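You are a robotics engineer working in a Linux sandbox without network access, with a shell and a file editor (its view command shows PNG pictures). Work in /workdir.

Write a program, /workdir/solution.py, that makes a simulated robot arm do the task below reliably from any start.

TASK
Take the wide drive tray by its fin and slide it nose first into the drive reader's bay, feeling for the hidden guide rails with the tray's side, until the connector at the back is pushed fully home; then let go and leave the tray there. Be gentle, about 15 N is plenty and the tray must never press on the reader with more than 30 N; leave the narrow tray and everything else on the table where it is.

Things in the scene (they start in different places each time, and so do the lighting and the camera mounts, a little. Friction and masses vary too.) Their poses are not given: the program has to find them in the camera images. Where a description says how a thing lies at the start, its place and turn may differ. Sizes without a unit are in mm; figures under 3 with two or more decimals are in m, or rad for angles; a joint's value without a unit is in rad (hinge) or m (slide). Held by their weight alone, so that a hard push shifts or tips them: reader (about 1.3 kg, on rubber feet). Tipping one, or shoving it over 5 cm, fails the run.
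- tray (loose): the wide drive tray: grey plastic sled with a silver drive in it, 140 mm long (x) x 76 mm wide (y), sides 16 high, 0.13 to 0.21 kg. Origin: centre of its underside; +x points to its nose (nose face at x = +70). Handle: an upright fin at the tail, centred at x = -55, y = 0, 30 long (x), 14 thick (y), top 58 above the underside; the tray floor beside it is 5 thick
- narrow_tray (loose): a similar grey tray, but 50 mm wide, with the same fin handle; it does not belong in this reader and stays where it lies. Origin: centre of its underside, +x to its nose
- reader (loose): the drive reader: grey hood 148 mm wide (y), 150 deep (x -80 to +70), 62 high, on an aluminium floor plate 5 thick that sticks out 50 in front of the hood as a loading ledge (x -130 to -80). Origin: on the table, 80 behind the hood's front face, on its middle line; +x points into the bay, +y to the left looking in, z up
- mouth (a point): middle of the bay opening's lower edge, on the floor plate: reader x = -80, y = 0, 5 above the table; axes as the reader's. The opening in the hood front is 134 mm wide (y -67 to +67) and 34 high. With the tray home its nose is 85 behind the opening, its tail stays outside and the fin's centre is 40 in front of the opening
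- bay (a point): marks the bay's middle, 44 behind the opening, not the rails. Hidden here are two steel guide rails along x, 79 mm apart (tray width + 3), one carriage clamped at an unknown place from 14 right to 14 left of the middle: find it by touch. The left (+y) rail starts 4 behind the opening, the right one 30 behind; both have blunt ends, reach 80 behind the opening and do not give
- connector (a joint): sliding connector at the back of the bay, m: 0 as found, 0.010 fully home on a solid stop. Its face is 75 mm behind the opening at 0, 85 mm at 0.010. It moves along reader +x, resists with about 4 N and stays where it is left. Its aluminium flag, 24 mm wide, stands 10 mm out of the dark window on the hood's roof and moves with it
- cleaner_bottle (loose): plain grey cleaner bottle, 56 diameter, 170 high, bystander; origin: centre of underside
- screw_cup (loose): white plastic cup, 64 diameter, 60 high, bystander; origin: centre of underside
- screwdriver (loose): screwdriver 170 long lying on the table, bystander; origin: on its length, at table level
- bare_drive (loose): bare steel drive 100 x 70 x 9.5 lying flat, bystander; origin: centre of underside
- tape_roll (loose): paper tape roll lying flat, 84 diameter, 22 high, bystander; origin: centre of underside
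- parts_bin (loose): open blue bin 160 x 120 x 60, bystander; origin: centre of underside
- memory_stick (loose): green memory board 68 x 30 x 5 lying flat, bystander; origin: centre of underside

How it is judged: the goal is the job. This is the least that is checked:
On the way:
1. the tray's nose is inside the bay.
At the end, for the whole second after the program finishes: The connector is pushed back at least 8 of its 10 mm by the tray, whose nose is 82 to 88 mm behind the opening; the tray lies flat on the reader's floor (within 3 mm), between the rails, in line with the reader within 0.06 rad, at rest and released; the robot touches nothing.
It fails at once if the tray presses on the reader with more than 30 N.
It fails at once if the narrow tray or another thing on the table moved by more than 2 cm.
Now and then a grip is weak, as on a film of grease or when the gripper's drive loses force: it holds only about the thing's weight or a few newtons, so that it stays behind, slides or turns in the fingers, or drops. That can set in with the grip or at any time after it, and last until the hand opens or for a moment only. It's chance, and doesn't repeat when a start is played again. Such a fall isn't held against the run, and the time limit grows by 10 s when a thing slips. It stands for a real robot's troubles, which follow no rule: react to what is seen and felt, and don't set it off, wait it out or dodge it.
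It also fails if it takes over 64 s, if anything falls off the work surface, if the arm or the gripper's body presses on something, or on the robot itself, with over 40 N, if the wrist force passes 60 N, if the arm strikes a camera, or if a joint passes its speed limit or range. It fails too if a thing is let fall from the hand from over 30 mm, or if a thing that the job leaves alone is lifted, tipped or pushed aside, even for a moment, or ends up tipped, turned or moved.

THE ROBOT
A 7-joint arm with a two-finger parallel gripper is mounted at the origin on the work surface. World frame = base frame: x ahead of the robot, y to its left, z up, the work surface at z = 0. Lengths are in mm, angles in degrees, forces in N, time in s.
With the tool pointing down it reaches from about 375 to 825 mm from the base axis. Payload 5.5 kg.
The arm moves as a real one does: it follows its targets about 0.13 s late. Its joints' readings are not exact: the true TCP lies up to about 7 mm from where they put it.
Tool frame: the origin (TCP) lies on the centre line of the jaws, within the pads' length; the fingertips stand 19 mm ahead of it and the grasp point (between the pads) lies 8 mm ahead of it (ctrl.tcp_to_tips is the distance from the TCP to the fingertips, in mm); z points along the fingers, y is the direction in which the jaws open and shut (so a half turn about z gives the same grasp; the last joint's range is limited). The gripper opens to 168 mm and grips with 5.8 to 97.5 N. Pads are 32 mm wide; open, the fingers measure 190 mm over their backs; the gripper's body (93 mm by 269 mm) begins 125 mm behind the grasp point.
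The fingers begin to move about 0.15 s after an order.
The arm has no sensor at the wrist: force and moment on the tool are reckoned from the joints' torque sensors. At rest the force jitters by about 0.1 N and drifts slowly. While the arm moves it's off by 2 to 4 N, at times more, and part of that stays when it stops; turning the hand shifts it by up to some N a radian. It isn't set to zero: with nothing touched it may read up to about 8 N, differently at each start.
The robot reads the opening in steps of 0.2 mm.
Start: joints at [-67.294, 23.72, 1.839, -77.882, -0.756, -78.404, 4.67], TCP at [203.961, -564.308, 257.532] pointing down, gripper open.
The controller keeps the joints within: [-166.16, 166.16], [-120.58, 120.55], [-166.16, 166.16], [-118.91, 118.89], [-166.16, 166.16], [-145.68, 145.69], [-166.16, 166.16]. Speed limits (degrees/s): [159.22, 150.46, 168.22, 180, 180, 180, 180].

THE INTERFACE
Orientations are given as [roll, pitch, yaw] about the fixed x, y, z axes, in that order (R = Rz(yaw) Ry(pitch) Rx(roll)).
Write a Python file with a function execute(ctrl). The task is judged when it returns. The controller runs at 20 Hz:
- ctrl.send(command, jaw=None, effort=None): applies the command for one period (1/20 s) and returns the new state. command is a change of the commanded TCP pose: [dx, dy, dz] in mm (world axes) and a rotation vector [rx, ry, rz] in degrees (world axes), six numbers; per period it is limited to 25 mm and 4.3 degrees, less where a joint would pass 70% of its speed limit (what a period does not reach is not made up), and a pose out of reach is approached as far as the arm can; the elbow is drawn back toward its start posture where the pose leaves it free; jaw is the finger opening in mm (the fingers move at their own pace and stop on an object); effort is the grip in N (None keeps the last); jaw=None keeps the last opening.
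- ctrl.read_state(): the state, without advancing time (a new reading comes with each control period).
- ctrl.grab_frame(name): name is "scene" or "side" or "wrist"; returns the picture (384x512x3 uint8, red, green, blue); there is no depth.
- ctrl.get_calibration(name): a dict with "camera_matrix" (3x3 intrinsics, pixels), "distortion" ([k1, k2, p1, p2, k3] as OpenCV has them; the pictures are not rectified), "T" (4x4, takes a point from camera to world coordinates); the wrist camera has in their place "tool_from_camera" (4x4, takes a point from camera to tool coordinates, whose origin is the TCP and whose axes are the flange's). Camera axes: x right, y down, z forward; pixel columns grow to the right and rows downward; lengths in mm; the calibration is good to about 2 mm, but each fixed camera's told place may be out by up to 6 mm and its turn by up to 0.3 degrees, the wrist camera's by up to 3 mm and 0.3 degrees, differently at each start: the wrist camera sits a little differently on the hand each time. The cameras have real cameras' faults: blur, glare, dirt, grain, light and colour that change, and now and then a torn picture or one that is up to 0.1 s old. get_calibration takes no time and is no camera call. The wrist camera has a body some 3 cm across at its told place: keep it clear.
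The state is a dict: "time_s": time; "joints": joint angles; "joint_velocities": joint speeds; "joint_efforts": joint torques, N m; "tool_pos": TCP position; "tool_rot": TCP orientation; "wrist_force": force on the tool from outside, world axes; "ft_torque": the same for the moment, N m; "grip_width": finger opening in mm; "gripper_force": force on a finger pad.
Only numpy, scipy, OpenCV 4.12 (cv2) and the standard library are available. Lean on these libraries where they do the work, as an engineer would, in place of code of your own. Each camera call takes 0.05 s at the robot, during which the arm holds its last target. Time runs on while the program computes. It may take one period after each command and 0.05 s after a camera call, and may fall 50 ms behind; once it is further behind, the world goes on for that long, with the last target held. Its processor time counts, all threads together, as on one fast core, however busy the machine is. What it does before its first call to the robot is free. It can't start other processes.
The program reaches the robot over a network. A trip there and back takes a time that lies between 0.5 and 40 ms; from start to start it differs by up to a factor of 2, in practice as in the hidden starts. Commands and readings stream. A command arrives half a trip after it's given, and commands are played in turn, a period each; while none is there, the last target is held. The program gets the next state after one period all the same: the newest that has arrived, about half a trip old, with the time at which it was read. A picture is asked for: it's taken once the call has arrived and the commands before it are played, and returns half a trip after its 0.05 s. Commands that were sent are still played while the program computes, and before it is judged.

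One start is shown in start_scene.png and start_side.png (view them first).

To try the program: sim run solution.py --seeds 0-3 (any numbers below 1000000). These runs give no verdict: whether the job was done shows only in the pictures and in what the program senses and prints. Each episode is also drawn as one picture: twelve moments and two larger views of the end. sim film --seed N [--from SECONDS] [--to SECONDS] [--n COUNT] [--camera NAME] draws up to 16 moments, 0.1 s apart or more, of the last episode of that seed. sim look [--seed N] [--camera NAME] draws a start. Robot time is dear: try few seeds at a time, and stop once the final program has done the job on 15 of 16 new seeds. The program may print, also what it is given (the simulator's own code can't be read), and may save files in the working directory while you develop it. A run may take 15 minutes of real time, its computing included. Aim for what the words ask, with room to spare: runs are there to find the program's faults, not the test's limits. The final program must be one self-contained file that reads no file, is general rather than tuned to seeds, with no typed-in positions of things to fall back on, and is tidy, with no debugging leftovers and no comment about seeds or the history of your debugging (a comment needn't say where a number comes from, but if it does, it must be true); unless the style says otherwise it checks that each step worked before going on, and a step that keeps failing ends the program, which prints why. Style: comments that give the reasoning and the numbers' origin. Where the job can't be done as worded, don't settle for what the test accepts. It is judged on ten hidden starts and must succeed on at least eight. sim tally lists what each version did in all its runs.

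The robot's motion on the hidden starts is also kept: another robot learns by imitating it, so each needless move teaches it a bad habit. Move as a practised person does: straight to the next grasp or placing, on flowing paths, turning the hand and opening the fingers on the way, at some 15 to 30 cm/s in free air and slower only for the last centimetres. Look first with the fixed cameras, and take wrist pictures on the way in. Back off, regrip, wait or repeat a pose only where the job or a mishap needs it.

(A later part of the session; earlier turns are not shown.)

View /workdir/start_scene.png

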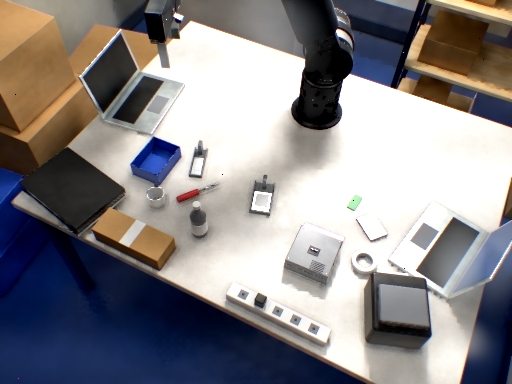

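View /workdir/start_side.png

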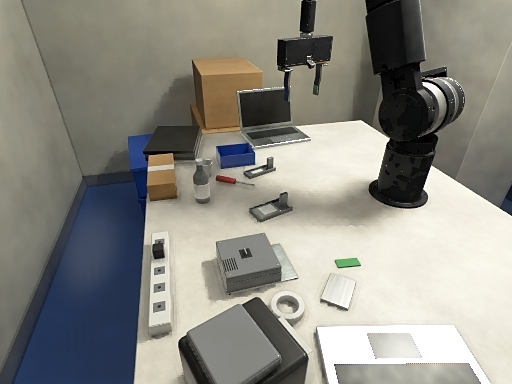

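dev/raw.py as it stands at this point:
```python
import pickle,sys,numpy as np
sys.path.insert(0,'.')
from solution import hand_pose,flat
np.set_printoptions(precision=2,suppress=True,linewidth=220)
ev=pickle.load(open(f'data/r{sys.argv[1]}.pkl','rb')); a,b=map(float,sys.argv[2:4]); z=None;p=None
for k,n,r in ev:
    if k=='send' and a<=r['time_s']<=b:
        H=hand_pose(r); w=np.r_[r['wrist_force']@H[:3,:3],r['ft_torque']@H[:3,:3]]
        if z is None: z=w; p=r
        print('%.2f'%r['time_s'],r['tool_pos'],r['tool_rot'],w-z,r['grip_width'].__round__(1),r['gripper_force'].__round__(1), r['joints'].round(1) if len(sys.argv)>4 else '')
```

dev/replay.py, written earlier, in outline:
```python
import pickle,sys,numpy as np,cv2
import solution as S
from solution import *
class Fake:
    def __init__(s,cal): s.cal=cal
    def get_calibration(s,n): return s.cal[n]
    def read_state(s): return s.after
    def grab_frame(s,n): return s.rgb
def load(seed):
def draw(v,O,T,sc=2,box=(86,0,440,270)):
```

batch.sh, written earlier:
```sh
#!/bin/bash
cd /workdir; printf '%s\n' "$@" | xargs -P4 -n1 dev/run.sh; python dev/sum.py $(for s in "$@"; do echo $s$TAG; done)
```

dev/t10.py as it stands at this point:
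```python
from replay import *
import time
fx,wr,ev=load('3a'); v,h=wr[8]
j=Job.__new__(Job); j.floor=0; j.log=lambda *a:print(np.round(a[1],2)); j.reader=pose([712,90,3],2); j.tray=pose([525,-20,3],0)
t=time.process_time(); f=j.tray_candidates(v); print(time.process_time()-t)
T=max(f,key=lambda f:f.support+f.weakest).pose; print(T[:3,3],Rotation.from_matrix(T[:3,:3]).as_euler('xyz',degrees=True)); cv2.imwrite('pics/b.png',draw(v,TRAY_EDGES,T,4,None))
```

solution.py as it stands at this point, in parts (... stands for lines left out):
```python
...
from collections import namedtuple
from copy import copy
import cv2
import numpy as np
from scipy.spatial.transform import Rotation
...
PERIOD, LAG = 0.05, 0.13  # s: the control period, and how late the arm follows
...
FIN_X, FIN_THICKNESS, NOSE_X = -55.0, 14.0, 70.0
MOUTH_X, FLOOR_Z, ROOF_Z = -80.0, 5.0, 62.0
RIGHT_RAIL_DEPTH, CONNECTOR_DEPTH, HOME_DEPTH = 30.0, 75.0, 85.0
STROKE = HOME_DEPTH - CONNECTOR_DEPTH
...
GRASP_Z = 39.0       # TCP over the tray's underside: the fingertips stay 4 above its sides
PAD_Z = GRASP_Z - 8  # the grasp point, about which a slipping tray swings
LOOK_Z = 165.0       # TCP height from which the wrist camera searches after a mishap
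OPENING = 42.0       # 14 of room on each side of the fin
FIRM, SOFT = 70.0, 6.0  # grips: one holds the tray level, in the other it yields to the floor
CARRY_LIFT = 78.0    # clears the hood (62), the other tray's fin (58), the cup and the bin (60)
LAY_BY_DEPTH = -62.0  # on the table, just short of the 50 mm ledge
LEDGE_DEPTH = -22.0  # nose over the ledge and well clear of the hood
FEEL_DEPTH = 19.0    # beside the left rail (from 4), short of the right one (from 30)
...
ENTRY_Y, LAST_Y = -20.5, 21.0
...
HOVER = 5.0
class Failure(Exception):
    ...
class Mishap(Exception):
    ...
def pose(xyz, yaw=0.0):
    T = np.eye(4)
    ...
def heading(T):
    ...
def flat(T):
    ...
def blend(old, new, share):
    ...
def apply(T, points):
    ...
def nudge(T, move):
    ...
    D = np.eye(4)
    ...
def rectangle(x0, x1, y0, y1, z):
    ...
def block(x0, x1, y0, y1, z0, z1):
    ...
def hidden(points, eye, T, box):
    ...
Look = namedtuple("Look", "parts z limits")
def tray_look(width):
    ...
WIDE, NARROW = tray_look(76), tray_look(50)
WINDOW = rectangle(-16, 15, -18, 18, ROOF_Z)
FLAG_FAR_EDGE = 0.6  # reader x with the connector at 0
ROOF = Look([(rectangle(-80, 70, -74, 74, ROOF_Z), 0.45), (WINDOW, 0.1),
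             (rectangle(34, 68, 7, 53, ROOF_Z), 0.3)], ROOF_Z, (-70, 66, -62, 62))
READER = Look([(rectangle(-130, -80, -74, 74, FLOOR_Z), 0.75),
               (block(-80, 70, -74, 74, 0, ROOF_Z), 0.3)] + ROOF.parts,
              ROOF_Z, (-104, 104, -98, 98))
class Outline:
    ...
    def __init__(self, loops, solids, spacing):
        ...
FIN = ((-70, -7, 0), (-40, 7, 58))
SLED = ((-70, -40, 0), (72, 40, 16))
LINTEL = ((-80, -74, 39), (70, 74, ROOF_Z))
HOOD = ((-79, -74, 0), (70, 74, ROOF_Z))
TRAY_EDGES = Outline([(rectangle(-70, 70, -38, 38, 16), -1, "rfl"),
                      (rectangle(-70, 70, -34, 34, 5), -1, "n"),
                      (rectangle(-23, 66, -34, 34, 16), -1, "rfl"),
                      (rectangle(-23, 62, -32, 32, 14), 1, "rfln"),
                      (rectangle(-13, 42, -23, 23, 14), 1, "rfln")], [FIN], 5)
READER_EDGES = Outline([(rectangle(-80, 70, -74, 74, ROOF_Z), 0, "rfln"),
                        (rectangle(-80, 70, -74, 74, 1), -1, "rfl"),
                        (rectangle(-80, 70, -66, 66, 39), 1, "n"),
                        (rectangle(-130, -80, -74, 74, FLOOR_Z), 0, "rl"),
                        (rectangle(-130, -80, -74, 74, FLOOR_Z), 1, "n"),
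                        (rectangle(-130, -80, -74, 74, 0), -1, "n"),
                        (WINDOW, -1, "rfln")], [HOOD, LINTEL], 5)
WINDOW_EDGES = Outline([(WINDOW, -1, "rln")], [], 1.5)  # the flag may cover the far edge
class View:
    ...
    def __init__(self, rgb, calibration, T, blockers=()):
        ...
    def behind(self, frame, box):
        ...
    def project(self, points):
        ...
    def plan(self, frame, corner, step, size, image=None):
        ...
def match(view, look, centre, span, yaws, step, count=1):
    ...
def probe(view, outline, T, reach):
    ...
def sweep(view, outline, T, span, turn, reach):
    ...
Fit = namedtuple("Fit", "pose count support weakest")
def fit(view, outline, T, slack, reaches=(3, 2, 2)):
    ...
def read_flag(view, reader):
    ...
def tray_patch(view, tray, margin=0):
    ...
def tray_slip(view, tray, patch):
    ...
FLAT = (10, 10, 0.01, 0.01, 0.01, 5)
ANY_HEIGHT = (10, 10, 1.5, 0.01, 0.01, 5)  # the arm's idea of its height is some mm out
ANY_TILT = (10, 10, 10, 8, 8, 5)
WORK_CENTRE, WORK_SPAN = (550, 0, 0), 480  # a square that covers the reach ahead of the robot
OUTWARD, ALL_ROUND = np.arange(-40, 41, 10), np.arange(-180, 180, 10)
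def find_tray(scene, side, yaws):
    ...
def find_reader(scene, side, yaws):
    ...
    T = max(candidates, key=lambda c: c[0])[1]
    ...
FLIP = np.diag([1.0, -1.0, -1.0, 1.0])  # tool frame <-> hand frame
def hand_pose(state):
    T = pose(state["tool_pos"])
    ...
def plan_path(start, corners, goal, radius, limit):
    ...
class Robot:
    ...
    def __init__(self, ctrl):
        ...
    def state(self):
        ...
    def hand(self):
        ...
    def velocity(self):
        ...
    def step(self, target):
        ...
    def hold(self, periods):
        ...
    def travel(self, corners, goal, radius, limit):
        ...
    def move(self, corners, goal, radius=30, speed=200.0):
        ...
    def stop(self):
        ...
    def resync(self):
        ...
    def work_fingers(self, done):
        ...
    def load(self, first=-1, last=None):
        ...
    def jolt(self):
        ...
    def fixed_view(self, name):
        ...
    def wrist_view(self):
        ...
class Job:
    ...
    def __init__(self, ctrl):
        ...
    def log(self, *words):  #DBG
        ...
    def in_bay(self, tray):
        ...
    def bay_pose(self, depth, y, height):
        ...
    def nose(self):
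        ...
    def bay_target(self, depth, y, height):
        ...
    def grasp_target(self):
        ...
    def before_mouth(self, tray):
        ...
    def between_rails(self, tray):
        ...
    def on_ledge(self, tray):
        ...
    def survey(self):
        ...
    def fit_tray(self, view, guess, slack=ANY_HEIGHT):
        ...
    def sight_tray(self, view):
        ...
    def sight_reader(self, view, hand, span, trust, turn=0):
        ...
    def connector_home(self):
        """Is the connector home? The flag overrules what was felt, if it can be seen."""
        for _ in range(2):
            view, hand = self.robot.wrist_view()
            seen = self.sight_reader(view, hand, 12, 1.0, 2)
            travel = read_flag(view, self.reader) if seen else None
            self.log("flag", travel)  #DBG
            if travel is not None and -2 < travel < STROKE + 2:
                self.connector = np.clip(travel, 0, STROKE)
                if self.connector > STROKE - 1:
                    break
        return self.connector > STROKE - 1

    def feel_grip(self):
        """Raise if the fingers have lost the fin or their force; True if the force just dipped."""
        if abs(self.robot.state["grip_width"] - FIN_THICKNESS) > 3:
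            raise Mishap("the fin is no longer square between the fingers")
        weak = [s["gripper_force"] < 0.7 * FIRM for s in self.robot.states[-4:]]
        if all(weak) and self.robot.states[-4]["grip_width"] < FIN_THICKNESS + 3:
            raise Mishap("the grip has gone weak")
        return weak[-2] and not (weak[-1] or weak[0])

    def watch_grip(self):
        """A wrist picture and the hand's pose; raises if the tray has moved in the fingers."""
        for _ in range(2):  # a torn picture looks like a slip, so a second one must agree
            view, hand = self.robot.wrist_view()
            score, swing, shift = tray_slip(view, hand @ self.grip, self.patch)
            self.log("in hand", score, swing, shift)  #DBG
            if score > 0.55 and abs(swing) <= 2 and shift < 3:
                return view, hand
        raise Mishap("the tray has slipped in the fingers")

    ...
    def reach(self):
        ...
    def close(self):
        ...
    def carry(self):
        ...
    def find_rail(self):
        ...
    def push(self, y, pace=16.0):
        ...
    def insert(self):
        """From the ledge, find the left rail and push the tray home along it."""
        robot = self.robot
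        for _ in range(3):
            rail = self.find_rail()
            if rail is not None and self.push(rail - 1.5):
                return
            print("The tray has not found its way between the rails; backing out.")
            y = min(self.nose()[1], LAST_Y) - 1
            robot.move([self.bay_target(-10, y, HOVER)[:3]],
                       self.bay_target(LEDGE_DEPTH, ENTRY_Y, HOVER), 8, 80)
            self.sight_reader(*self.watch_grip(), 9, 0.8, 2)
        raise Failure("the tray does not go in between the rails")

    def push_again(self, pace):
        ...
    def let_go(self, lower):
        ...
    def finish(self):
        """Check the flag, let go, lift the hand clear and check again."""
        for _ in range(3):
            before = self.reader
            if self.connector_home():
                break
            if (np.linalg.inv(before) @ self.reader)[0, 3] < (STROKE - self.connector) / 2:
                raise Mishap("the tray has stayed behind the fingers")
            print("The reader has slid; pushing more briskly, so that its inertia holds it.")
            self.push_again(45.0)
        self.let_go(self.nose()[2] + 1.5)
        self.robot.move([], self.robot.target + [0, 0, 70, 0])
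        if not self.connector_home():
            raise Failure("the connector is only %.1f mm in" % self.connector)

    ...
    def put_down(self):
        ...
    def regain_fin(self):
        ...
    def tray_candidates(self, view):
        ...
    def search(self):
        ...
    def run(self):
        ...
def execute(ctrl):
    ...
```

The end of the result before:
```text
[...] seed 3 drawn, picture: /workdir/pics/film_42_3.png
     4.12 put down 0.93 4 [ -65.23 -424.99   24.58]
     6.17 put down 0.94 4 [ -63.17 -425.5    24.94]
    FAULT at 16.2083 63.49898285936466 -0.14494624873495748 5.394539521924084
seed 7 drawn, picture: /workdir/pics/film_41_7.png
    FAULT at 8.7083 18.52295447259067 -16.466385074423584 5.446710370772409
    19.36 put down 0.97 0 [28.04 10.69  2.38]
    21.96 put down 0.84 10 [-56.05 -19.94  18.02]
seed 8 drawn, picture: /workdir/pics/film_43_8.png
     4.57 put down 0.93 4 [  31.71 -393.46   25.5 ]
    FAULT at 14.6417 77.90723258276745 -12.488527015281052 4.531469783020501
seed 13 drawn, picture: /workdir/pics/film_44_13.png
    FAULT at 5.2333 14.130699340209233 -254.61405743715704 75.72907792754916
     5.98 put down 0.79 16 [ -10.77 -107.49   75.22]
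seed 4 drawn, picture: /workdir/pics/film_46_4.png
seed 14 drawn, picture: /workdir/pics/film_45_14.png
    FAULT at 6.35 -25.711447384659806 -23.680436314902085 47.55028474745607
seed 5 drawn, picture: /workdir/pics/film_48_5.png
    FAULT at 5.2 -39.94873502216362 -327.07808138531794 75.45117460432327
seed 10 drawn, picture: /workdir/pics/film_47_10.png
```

```bash
cd /workdir; tail -8 data/log5d.txt; python dev/raw.py 5d 6.1 6.8; grep -A8 'FAULT' data/log8c.txt | head -0; grep -vE '  (feel|push) ' data/log8c.txt | sed -n '/21.07/,/24.04/p' | cut -c1-150;  python dev/raw.py 8c 21.3 23.0; sim film --seed 5 --from 6.2 --to 6.77 --n 6 --camera side
```

```text
     5.74 in hand 0.91 0 0.0
     6.20 in hand 0.89 0 0.0
     6.20 reader [579.15 125.59  -0.05  -5.16] [586.05 129.44  -0.05  -4.16] 0.49 [ -6.64 113.25 -88.29]
    FAULT at 6.35 -25.711447384659806 -23.680436314902085 47.55028474745607
     6.57 in hand 0.89 0 0.0
     6.57 reader [583.29 127.9   -0.05  -4.56] [584.22 125.63  -0.05  -5.34] 0.45 [ 15.31   0.4  -90.58]
seed 5 drawn, picture: /workdir/pics/film_48_5.png
1 run
6.14 [351.21 115.57 108.93] [-179.76   -0.08   -4.96] [0. 0. 0. 0. 0. 0.] 13.8 70.0 
6.25 [350.22 123.1   98.71] [-179.93    0.07   -5.03] [-0.36  1.14 -1.82  0.32  0.08 -0.09] 13.8 70.0 
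6.30 [350.07 123.21  95.08] [179.89   0.13  -5.04] [-0.82 -0.74 -0.83  0.09  0.14 -0.07] 13.8 70.0 
6.35 [350.94 123.95  91.67] [179.9    0.08  -5.02] [-0.57 -0.47 -0.02  0.23  0.21 -0.04] 13.8 70.0 
6.40 [352.2  125.04  87.9 ] [179.99   0.    -4.97] [-0.79  0.45 -0.18  0.39  0.29 -0.02] 13.8 70.0 
6.45 [353.36 125.86  83.67] [-179.94   -0.04   -4.91] [-0.59  1.21 -0.07  0.65  0.26 -0.12] 13.8 70.0 
6.50 [354.28 126.2   79.13] [-179.91   -0.06   -4.86] [ 0.52  1.4   0.    0.72 -0.04 -0.3 ] 13.8 70.0 
6.62 [355.23 124.94  69.48] [179.9   -0.    -4.86] [-0.22  0.36 -0.68  0.41 -0.   -0.16] 14.3 70.0 
6.67 [355.35 124.53  67.04] [179.82   0.02  -4.84] [ 0.55 -0.91  0.92  0.19 -0.17 -0.2 ] 14.5 70.0 
6.72 [355.76 125.3   65.  ] [179.91  -0.03  -4.81] [ 0.58 -1.06  1.43  0.05 -0.16 -0.13] 14.5 70.0 
    21.07 again [1.13 0.53 2.11 0.12] 0.82 0.8 202
    21.49 tray [499.32  46.85   3.2    6.83] 0.86 0.85 202 [-0.81 -0.31 -0.39]
    21.49 grip [ 54.67   0.67 -40.67  -0.1 ] 13.77 69.99
    Gripping afresh: the grip has gone weak.
    21.96 put down 0.84 10 [-56.05 -19.94  18.02]
    22.61 let go -0.77 [-60.45 -21.29  15.81]
    22.93 again [ 1.64  0.44 27.53  0.2 ] 0.68 0.37 204
    24.04 search [[-69.16 -22.05  -5.62   0.02   0.8    0.65 208.  ]
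21.32 [445.26  39.64  43.94] [-180.     -0.03    6.93] [0. 0. 0. 0. 0. 0.] 31.6 0.0 
21.38 [445.18  39.61  43.89] [-180.     -0.02    6.93] [ 0.09  0.13 -0.01 -0.01 -0.01 -0.  ] 21.8 0.0 
21.43 [445.13  39.59  43.86] [-180.     -0.02    6.93] [ 0.65  0.43  2.8   0.19 -0.05  0.02] 13.8 70.2 
21.54 [445.05  39.57  43.85] [180.    -0.01   6.92] [ 1.31  0.37  3.85  0.22 -0.3  -0.03] 13.8 70.0 
21.59 [445.03  39.56  43.85] [180.    -0.01   6.92] [ 1.12  0.46  2.78  0.23 -0.27 -0.02] 13.8 70.0 
21.64 [445.    39.54  43.86] [179.99  -0.01   6.92] [ 0.46  0.84  1.75  0.32 -0.1   0.01] 13.9 22.2 
21.69 [444.63  39.46  44.01] [179.98   0.03   6.93] [ 2.05  0.17 -2.25 -0.01 -0.3  -0.01] 13.9 11.9 
21.74 [442.55  39.26  45.39] [179.99   0.31   6.93] [-0.04  0.21 -3.15 -0.   -0.   -0.04] 13.9 11.1 
21.79 [441.63  39.42  48.93] [-179.97    0.5     6.92] [-1.24  0.15 -3.8  -0.1   0.05 -0.04] 13.9 11.0 
21.84 [443.24  39.88  54.34] [-179.93    0.45    6.86] [-2.1   0.91 -3.55 -0.08  0.02 -0.02] 13.9 11.0 
21.89 [446.98  40.32  60.37] [-179.93    0.19    6.88] [-1.45 -0.52 -1.3  -0.08 -0.06  0.11] 13.9 11.0 
22.01 [452.93  41.19  67.84] [-179.92   -0.33    6.92] [-0.14 -0.33 -0.99 -0.02 -0.2   0.12] 13.9 11.0 
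22.06 [452.37  41.03  68.09] [-179.93   -0.25    6.92] [-0.69 -0.34 -0.79 -0.02 -0.21  0.1 ] 13.9 11.0 
22.11 [451.28  40.75  68.11] [-179.95   -0.1     6.92] [-0.2  -0.42 -1.97 -0.01 -0.18  0.08] 13.9 11.0 
22.16 [450.04  40.44  68.53] [-179.97    0.08    6.91] [-0.57 -0.62 -2.15  0.01 -0.04  0.08] 13.9 11.0 
22.21 [449.58  40.23  69.71] [-179.98    0.16    6.91] [-0.95 -0.55 -1.97  0.03 -0.01  0.09] 13.9 11.0 
22.26 [449.95  40.19  71.17] [-179.99    0.11    6.91] [-0.74 -0.17 -2.68 -0.04 -0.04  0.07] 13.9 6.0 
22.31 [450.3   40.23  72.34] [-179.99    0.01    6.9 ] [-1.72 -0.17 -3.37 -0.06  0.03  0.08] 13.9 6.0 
22.36 [450.73  40.31  73.34] [-179.99   -0.11    6.89] [ 0.29  0.05 -2.89 -0.06 -0.21  0.04] 13.9 6.0 
22.41 [449.87  40.12  73.38] [179.99  -0.09   6.9 ] [-0.55  0.44 -1.38 -0.03 -0.06  0.02] 13.9 6.0 
22.46 [449.16  39.77  72.07] [179.96  -0.16   6.89] [-0.2   0.86 -0.29  0.04 -0.04 -0.03] 13.9 6.0 
22.51 [448.92  39.47  69.64] [179.92  -0.29   6.87] [ 1.46  2.51 11.83  0.59 -0.14 -0.02] 13.9 6.0 
22.56 [448.6   39.44  66.4 ] [179.93  -0.33   6.87] [ 1.38  0.89 10.61  0.12 -0.23 -0.01] 13.9 6.0 
22.61 [447.59  39.26  63.89] [179.91  -0.17   6.87] [ 0.45  1.    9.1   0.36 -0.17 -0.05] 13.9 6.0 
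22.66 [447.01  39.08  64.06] [179.9   -0.02   6.87] [ 1.27 -0.04 -1.88  0.03 -0.08 -0.02] 13.9 6.0 
22.71 [446.35  38.94  65.5 ] [179.91   0.16   6.87] [-0.18  0.68 -2.77 -0.02  0.13 -0.07] 13.9 6.0 
22.76 [447.06  39.    67.16] [179.93   0.14   6.88] [-0.13  0.35 -2.38 -0.03  0.01  0.  ] 13.9 6.0 
22.81 [448.08  39.15  68.47] [179.94   0.05   6.88] [-0.07  0.04 -0.37 -0.03 -0.11  0.03] 16.5 0.0 
22.86 [448.65  39.29  69.27] [179.96  -0.     6.9 ] [-0.37  0.1  -0.41 -0.02 -0.11  0.06] 24.3 0.0 
22.98 [448.62  39.35  69.74] [179.96   0.01   6.92] [-0.72 -0.17 -0.58 -0.03 -0.05  0.08] 40.1 0.0 
picture: /workdir/pics/part_1_5.png
```

```bash
cd /workdir; python - <<'E'
s=open('solution.py').read()
def rep(a,b):
    global s
    assert s.count(a)==1,(a,s.count(a)); s=s.replace(a,b)
rep('''        for _ in range(3):
            rail =''','''        for _ in range(2):
            rail =''')
rep('raise Failure("the tray does not go in between the rails")','raise Mishap("the tray does not go in between the rails")')
rep('self.robot.states[-4:]]','self.robot.states[-3:]]'); rep('self.robot.states[-4]["grip_width"]','self.robot.states[-3]["grip_width"]')
open('solution.py','w').write(s)
E
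dev/batch.sh 100 101 102 103 104 105 106 107 108 109 110 111; cat > dev/dips.py <<'E'
import pickle,glob
for f in sorted(glob.glob('data/r*.pkl')):
    if not f[-5].isdigit(): continue
    ev=pickle.load(open(f,'rb')); t0=None; out=[]
    for k,n,r in ev:
        if k!='send': continue
        if n[1]==0 and r['grip_width']<14.5 and (n[2] or 70)>20:
            t0=t0 or r['time_s']
            if r['gripper_force']<62: out.append((round(r['time_s']-t0,2),round(r['gripper_force'])))
        elif n[1]: t0=None
    if out: print(f,out[:12])
E
python dev/dips.py
```

```text
== seed 100: ran (17.6 s, 0.07 s of it while the program computed) {'wrist_N': 48.89, 'joint_speed': 0.29}
     7.61 floor 4.58 [-0.42 -0.67 18.57];     11.89 rail 14.66 [ 0.42 -2.58  0.35];     14.04 met 74.69;     14.79 pushed 85.31 [-6.05  0.35  2.42] 3.02;     14.85 flag 9.65;     16.17 flag 9.65;
     FINAL nose [84.47 13.2   5.    0.02] 0.88 reader moved [ 0.68  0.6  -0.    0.43]
== seed 101: ran (16.56 s, 0.09 s of it while the program computed) {'wrist_N': 28.52, 'joint_speed': 0.46}
     8.33 floor 0.03 [-0.   -0.27  9.49];     10.79 rail -4.48 [-0.26 -2.25 -0.15];     12.99 met 75.56;     13.74 pushed 86.42 [-4.4   0.23  0.4 ] 3.0;     13.81 flag 9.9;     15.12 flag 9.65;
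     FINAL nose [85.74 -5.59  5.    0.25] 0.92 reader moved [ 1.27  0.37 -0.   -0.07]
== seed 102: ran (22.98 s, 0.08 s of it while the program computed) {'wrist_N': 12.39, 'joint_speed': 0.36}
     7.32 floor 14.63 [0.22 0.13 1.95];     The tray has not found its way between the rails; backing out.
     The tray has not found its way between the rails; backing out.
     Gripping afresh: the tray does not go in between the rails.
     11.57 again [2.99 0.2  2.41 0.02] 0.78 0.61 202;     13.93 floor 0.01 [1.29 0.4  8.71];     17.33 rail 5.97 [ 0.27 -2.62  0.66];     19.43 met 73.95;     20.13 pushed 84.57 [-3.96 -0.44  1.78] 3.16;     20.20 flag 10.15;     21.56 flag 9.9;
     FINAL nose [83.94  8.82  5.    0.5 ] 0.74 reader moved [ 8.15 -0.14  0.    0.18]
== seed 103: ran (23.34 s, 0.07 s of it while the program computed) {'wrist_N': 9.4, 'joint_speed': 0.26}
     8.09 floor 0.4 [ 0.87 -0.23  5.59];     12.01 rail 11.76 [-0.14 -1.38  0.21];     The tray has not found its way between the rails; backing out.
     17.65 rail 11.52 [-0.4  -1.77  0.33];     19.75 met 73.99;     20.50 pushed 84.91 [-4.49  0.78  0.97] 3.15;     20.57 flag 9.65;     21.89 flag 9.65;
     FINAL nose [85.11 10.46  5.    0.49] 0.71 reader moved [ 1.68  0.45 -0.    0.21]
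== seed 104: ran (2.19 s, 0.34 s of it while the program computed) {'wrist_N': 0.08, 'joint_speed': 0.0}
     Stopped: the fixed cameras do not show the wide tray and the reader.
   nofinal list index out of range
== seed 105: ran (16.57 s, 0.09 s of it while the program computed) {'wrist_N': 6.19, 'joint_speed': 0.26}
     8.18 floor -0.19 [0.2  0.07 2.03];     10.89 rail -1.49 [-0.31 -1.45 -0.  ];     12.99 met 73.84;     13.74 pushed 84.36 [-5.44 -0.52  1.3 ] 3.16;     13.81 flag 10.4;     15.12 flag 10.15;
     FINAL nose [83.77  1.14  5.    0.1 ] 0.8 reader moved [ 1.38  0.17 -0.    0.22]
== seed 106: ran (15.04 s, 0.08 s of it while the program computed) {'wrist_N': 8.99, 'joint_speed': 0.17}
     7.53 floor -0.58 [0.85 0.14 5.8 ];     9.35 rail -11.52 [-0.37 -2.56  0.62];     11.45 met 74.25;     12.20 pushed 84.91 [-4.78  0.4   1.71] 3.12;     12.28 flag 9.9;     13.59 flag 10.15;
     FINAL nose [ 85.73 -12.53   5.     0.5 ] 0.77 reader moved [ 2.    0.07 -0.    0.73]
== seed 107: ran (16.68 s, 0.07 s of it while the program computed) {'wrist_N': 8.66, 'joint_speed': 0.43}
     8.05 floor -0.32 [0.32 0.59 4.89];     10.97 rail 0.72 [-0.53 -1.63  0.91];     13.12 met 74.78;     13.87 pushed 85.54 [-5.8  -2.22  3.37] 3.0;     13.93 flag 9.4;     15.25 flag 9.4;
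     FINAL nose [84.09 -0.59  5.    0.18] 0.93 reader moved [ 2.86  1.04  0.   -0.12]
== seed 108: ran (16.24 s, 0.12 s of it while the program computed) {'wrist_N': 5.32, 'joint_speed': 0.21}
     8.19 floor -1.3 [0.27 0.04 1.89];     10.56 rail -5.39 [-0.1  -1.89  0.18];     12.66 met 73.76;     13.41 pushed 84.51 [-5.07 -0.31  2.38] 3.17;     13.48 flag 10.15;     14.80 flag 10.15;
     FINAL nose [83.57 -6.37  5.    0.73] 0.86 reader moved [ 2.15  0.15 -0.    0.49]
== seed 109: ran (17.09 s, 0.08 s of it while the program computed) {'wrist_N': 6.0, 'joint_speed': 0.19}
     7.78 floor -0.52 [0.7  0.57 6.08];     11.09 rail 5.08 [ 0.24 -2.01  0.55];     13.54 met 79.92;     14.29 pushed 90.56 [-5.19  1.14  2.06] 3.0;     14.36 flag 10.4;     15.67 flag 9.9;
     FINAL nose [85.96  2.53  5.    0.14] 0.72 reader moved [ 0.23 -0.05  0.   -0.07]
== seed 110: ran (15.5 s, 0.12 s of it while the program computed) {'wrist_N': 4.73, 'joint_speed': 0.2}
     7.57 floor 0.12 [ 0.83 -0.15  2.38];     9.83 rail -6.46 [-0.09 -1.95  0.26];     11.98 met 74.68;     12.68 pushed 85.22 [-3.46 -0.39  1.2 ] 3.03;     12.75 flag 10.4;     14.07 flag 10.15;
     FINAL nose [ 85.2  -11.86   5.    -0.1 ] 0.74 reader moved [ 0.9  -0.16 -0.   -0.64]
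== seed 111: ran (17.44 s, 0.08 s of it while the program computed) {'wrist_N': 10.43, 'joint_speed': 0.35}
     7.67 floor 0.7 [0.26 0.15 2.28];     11.28 rail 8.35 [-0.49 -2.17  0.37];     13.88 met 81.83;     14.62 pushed 92.43 [-5.46 -0.49  1.19] 3.0;     14.69 flag 10.15;     16.00 flag 9.9;
     FINAL nose [85.72  7.76  5.   -0.31] 0.73 reader moved [ 0.54 -0.35  0.    0.22]
data/r15.pkl [(0.42, 23), (0.22, 36), (0.27, 32), (0.32, 32), (0.37, 32)]
```

```bash
cd /workdir; python dev/raw.py 100 7.2 7.95; echo; python dev/raw.py 101 8.1 8.6; echo; python dev/raw.py 102 6.8 7.4; grep -vE '  (feel|push) |in hand' data/log102.txt | sed -n 4,22p; grep -E 'rail|push' data/log103.txt | head -16; head -22 data/log104.txt; grep -h ' reader' data/log109.txt data/log111.txt; python - <<'E'
import sys; sys.path.insert(0,'dev')
from replay import *
ims=[]
for s,idx in ((100,(-5,-4,-3)),(101,(-5,-4,-3)),(109,(-5,-4,-3)),(111,(-5,-4,-3))):
    ev=pickle.load(open(f'data/r{s}.pkl','rb')); w=[r for k,n,r in ev if k=='pic' and n=='wrist']; ims+=[w[i][:290,:,::-1] for i in idx]
ev=pickle.load(open('data/r104.pkl','rb')); ims+=[r[...,::-1] for k,n,r in ev if k=='pic'][:3]
sheet(ims,'pics/b.png',3)
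E
```

View /workdir/pics/b.png

```text
7.21 [397.34 236.78  61.83] [180.    -0.05 -10.98] [0. 0. 0. 0. 0. 0.] 13.8 70.0 
7.26 [397.59 237.12  59.77] [-179.98   -0.06  -11.05] [ 0.15  0.19 -0.3   0.01 -0.01  0.01] 13.8 70.0 
7.31 [397.62 237.24  57.73] [-179.99   -0.05  -11.13] [-0.09  0.29 -0.28 -0.01  0.01 -0.01] 13.8 70.0 
7.36 [397.55 237.28  55.87] [179.99  -0.03 -11.21] [-0.24  0.31 -0.22 -0.01  0.02 -0.02] 13.8 70.0 
7.41 [397.45 237.32  54.27] [179.98  -0.01 -11.28] [-0.4   0.35 -0.54 -0.01  0.02 -0.02] 13.8 70.0 
7.46 [397.4  237.38  52.97] [179.97  -0.   -11.33] [-0.29 -0.01 -0.81 -0.    0.02 -0.  ] 13.8 70.0 
7.51 [397.35 237.43  51.96] [179.97   0.   -11.31] [-0.09  0.31 -0.52  0.    0.   -0.01] 13.8 70.0 
7.56 [397.27 237.43  51.15] [179.97   0.01 -11.3 ] [-0.24  0.51 -0.38  0.    0.02 -0.  ] 13.8 70.0 
7.61 [397.22 237.32  50.56] [179.97   0.01 -11.29] [-0.18 -2.32 18.11 -0.31  0.14 -0.01] 13.8 70.0 
7.66 [397.27 237.23  50.43] [179.97  -0.01 -11.29] [-6.82  2.08 67.4   0.88  2.17 -0.05] 13.8 70.1 
7.78 [397.04 237.21  50.63] [180.    -0.03 -11.3 ] [ 0.86  2.16  7.4   0.7  -0.24 -0.04] 13.8 70.0 
7.83 [396.95 237.12  50.68] [180.    -0.03 -11.29] [-0.25  1.28  3.43  0.39  0.02 -0.02] 13.8 70.0 
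7.88 [397.14 237.06  50.95] [-179.99   -0.02  -11.26] [-1.04  0.15 -1.17  0.02  0.08 -0.01] 13.8 70.0 
7.92 [397.8  236.94  51.88] [179.98   0.01 -11.18] [-1.32 -0.76 -1.55 -0.08  0.11 -0.03] 13.8 70.0 

8.13 [402.14 235.26  49.9 ] [179.97   0.03   2.43] [0. 0. 0. 0. 0. 0.] 13.8 69.9 
8.18 [402.   235.16  49.32] [179.96   0.05   2.43] [ 0.12 -0.05 -0.11  0.01  0.04 -0.01] 13.8 69.9 
8.23 [401.85 235.06  48.72] [179.95   0.06   2.43] [ 0.24 -0.14 -0.1   0.01  0.04 -0.  ] 13.8 69.9 
8.28 [401.7  234.96  48.12] [179.95   0.07   2.42] [ 0.33 -0.06 -0.08  0.01  0.06  0.01] 13.8 69.9 
8.33 [401.59 234.85  47.55] [179.94   0.08   2.43] [-0.48 -1.54  9.36 -0.16  0.04  0.04] 13.8 70.0 
8.38 [401.6  234.65  47.24] [179.91   0.09   2.43] [-4.5  -0.98 33.07  0.59  1.24  0.13] 13.8 70.2 
8.43 [401.84 234.79  47.34] [179.93   0.07   2.44] [-2.93 -1.04 22.02  0.48  0.98  0.21] 13.8 70.2 
8.48 [402.27 235.15  47.68] [179.97   0.02   2.42] [-0.43 -0.21  0.69  0.1   0.24  0.01] 13.8 69.9 
8.53 [403.16 235.63  48.21] [-179.97   -0.06    2.44] [-0.78 -0.24 -1.55  0.08  0.31 -0.03] 13.8 69.9 
8.58 [404.58 236.08  49.28] [-179.94   -0.11    2.48] [-0.49 -0.62 -1.52  0.04  0.32 -0.02] 13.8 69.9 

6.80 [422.   236.57  89.3 ] [-179.89    0.05   -4.58] [0. 0. 0. 0. 0. 0.] 13.8 70.0 
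6.85 [422.27 236.68  85.91] [-179.9     0.03   -4.58] [ 0.17  0.13  0.45 -0.03 -0.04  0.01] 13.8 70.0 
6.90 [422.93 236.59  82.18] [-179.89   -0.04   -4.62] [ 0.12 -0.28  0.84 -0.04 -0.09  0.  ] 13.8 70.0 
6.95 [423.44 236.33  77.94] [-179.9    -0.08   -4.66] [ 0.63 -0.24  0.63 -0.04 -0.1   0.  ] 13.8 70.0 
7.07 [423.11 235.25  67.85] [179.93   0.03  -4.46] [ 0.43  0.21 -1.17 -0.07 -0.07  0.02] 13.8 70.0 
7.12 [422.78 235.01  65.07] [179.87   0.08  -4.39] [ 0.16  0.14  0.67 -0.09 -0.05  0.02] 13.8 70.0 
7.17 [423.26 235.42  62.91] [179.89   0.02  -4.3 ] [ 0.34  0.55  1.16 -0.02 -0.08  0.02] 13.8 70.0 
7.22 [423.97 235.89  60.82] [179.93  -0.06  -4.22] [ 0.37  0.41  1.34 -0.01 -0.11  0.  ] 13.8 70.0 
7.27 [424.33 236.2   58.59] [179.95  -0.11  -4.18] [ 0.67  0.71  1.58 -0.01 -0.14  0.03] 13.8 70.0 
7.32 [424.24 236.42  56.25] [179.97  -0.09  -4.19] [ 1.48  1.06  2.08 -0.   -0.15  0.03] 13.8 70.0 
7.37 [424.01 236.49  54.03] [179.96  -0.06  -4.2 ] [ 1.42  1.    1.5   0.03 -0.17  0.02] 13.8 70.0 
      tray cand [518. -71.   0.  17.] 0.88 0.62
      tray cand [ 522. -274.    0.   26.] 0.56 0.82
      tray cand [ 767. -139.   -0.  -24.] 0.41 0.36
      reader [1.89, 1.09, 1.13, 1.11] [647.2 241.4  -0.   -5.3] 0.6 [650.9 230.4  -0.   -4.2] 0.63
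     2.77 tray [523.3  -76.62  -1.01  17.52] 0.7 0.61 214 [  25.17   61.71 -144.68]
     3.23 tray [523.31 -76.36  -2.17  17.64] 0.77 0.63 208 [  -0.33   -4.39 -125.1 ]
     4.39 tray [523.64 -75.69  -0.62  17.71] 0.72 0.5 202 [ 8.33 -0.89  4.26]
     4.39 grip [ 57.8   -0.08 -37.24   0.06] 13.77 69.99
     6.70 reader [652.42 236.74  -0.62  -4.77] [654.92 242.89  -0.62  -3.71] 0.71 [  4.99  85.63 -92.84]
     7.02 reader [653.92 240.43  -0.62  -4.13] [654.41 241.3   -0.62  -4.18] 0.6 [  5.94  -6.45 -88.76]
     7.32 floor 14.63 [0.22 0.13 1.95]
     8.00 reader [654.21 240.95  -0.62  -4.16] [654.5  240.91  -0.62  -4.53] 0.64 [ 50.69 -18.33 -11.9 ]
    The tray has not found its way between the rails; backing out.
     8.57 reader [654.36 240.93  -0.62  -4.35] [658.47 241.86  -0.62  -3.66] 0.58 [-44.28  21.21   7.91]
     9.13 reader [657.65 241.68  -0.62  -3.8 ] [659.02 240.7   -0.62  -4.05] 0.52 [ 57.26 -14.73  -5.74]
    The tray has not found its way between the rails; backing out.
     9.75 reader [658.34 241.19  -0.62  -3.92] [660.05 240.29  -0.62  -4.21] 0.59 [-41.37  25.62   9.78]
    Gripping afresh: the tray does not go in between the rails.
     9.91 put down 0.93 0 [-23.02 -19.75   6.43]
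    12.01 rail 11.76 [-0.14 -1.38  0.21]
    12.01  push 18.91 10.26 5.0 [18.91 11.98  5.52] [ 0.29 -3.27  0.36] [ 0.29 -3.23  0.31]
    12.06  push 19.31 10.19 5.0 [18.88 12.04  5.5 ] [ 0.55 -3.61  0.56] [ 0.54 -3.52  0.42]
    12.11  push 20.11 10.1 5.0 [18.93 11.78  5.52] [ 0.21 -1.34  0.15] [ 0.25 -0.9  -0.01]
    12.16  push 21.31 10.1 5.0 [18.89 11.86  5.52] [ 0.36 -2.   -0.04] [ 0.34 -0.76 -0.26]
    12.21  push 22.51 10.08 5.0 [19.05 11.98  5.54] [-0.59 -3.02 -0.02] [-0.73 -0.92 -0.3 ]
    12.26  push 23.71 10.02 5.0 [19.42 12.16  5.59] [-1.08 -3.13 -0.25] [-1.3  -0.75 -0.55]
    12.31  push 24.91 9.96 5.0 [20.5  12.25  5.66] [-1.24 -3.15 -0.21] [-1.58 -0.6  -0.47]
    12.36  push 26.11 9.89 5.0 [22.02 12.08  5.71] [-0.96 -1.63  0.06] [-1.09  0.86 -0.11]
    12.41  push 27.31 9.88 5.0 [23.76 11.79  5.73] [-0.56  0.29 -0.04] [-0.29  2.66 -0.  ]
    12.46  push 28.51 9.88 5.0 [25.34 11.2   5.74] [-0.2   0.54  0.27] [0.43 3.36 0.39]
    12.51  push 29.71 9.88 5.0 [26.64 10.48  5.71] [-0.29  0.86  0.17] [0.67 3.59 0.27]
    12.56  push 30.91 9.88 5.0 [27.82  9.78  5.67] [-0.34  0.92 -0.23] [ 0.62  2.82 -0.12]
    12.61  push 32.11 9.88 5.0 [28.99  9.15  5.66] [-0.55  0.66 -0.24] [ 0.18  1.65 -0.26]
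    12.66  push 33.32 9.88 5.0 [30.04  8.77  5.64] [-3.76  0.91 -0.  ] [-3.25  0.9  -0.11]
    The tray has not found its way between the rails; backing out.
seed 104: ran (2.19 s, 0.34 s of it while the program computed)
  peaks (forces smoothed over 0.04 s; joint_speed as a share of its limit): {'wrist_N': 0.08, 'joint_speed': 0.0}
  printed:
      tray cand [ 772. -299.    0.  -37.] 0.59 0.52
      tray cand [ 553. -133.    0.    7.] 0.59 0.69
      tray cand [432. 340.   0.  43.] 0.47 0.35
      reader [1.86, 1.34, 1.14, 1.19] [681.  119.5  -0.   -9.5] 0.58 [672.8 114.9  -0.   -8.2] 0.41
      tray cand [ 772. -299.    0.  -37.] 0.59 0.52
      tray cand [ 553. -133.    0.    7.] 0.59 0.69
      tray cand [432. 340.   0.  43.] 0.47 0.35
      reader [1.86, 1.34, 1.23, 1.13] [681.  119.5  -0.   -9.5] 0.58 [672.7 115.   -0.   -8.1] 0.41
      tray cand [ 772. -299.    0.  -37.] 0.59 0.52
      tray cand [ 902. -214.    0.  -91.] 0.43 0.41
      tray cand [702. 530.   0. 107.] 0.37 0.35
      reader [1.86, 1.25, 1.27, 1.14] [681.  119.5  -0.   -9.5] 0.58 [672.8 114.8  -0.   -8.4] 0.49
    Stopped: the fixed cameras do not show the wide tray and the reader.
1 run
      reader [1.57, 1.03, 1.18, 1.13] [704.2 150.8  -0.   -4.9] 0.56 [702.6 148.7  -0.   -3.9] 0.65
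     6.31 reader [706.66 133.56   2.79  -4.38] [706.88 140.75   2.79  -4.08] 0.55 [ 17.78  94.08 -79.44]
     6.67 reader [706.79 137.87   2.79  -4.2 ] [701.24 141.18   2.79  -3.71] 0.38 [ -5.25   6.3  -94.85]
     8.39 reader [703.46 139.86   2.79  -3.91] [702.49 141.11   2.79  -3.78] 0.47 [ 55.25 -15.5   -4.12]
    14.36 reader [702.97 140.48   2.79  -3.85] [707.97 140.7    2.79  -3.95] 0.7 [ 2.02 -0.15 -0.92]
    15.67 reader [707.97 140.7    2.79  -3.95] [707.82 140.57   2.79  -3.88] 0.81 [-3.47 -0.28 44.47]
      reader [1.84, 1.25, 1.15, 1.05] [636.4 210.9  -0.    3.5] 0.6 [648.3 207.1  -0.    3.6] 0.62
     6.20 reader [633.3  209.56   1.43   3.58] [634.72 213.47   1.43   3.9 ] 0.41 [  0.83  78.79 -64.3 ]
     6.62 reader [634.15 211.91   1.43   3.77] [634.54 213.6    1.43   3.86] 0.37 [ -14.12   -0.1  -106.38]
     8.28 reader [634.38 212.92   1.43   3.82] [635.51 212.77   1.43   3.61] 0.4 [58.06  1.25 -0.56]
    14.69 reader [634.95 212.85   1.43   3.72] [641.6  211.79   1.43   4.38] 0.66 [ 2.09  0.47 -1.76]
    16.00 reader [641.6  211.79   1.43   4.38] [642.35 211.64   1.43   3.94] 0.79 [-2.95 -1.31 47.38]
```

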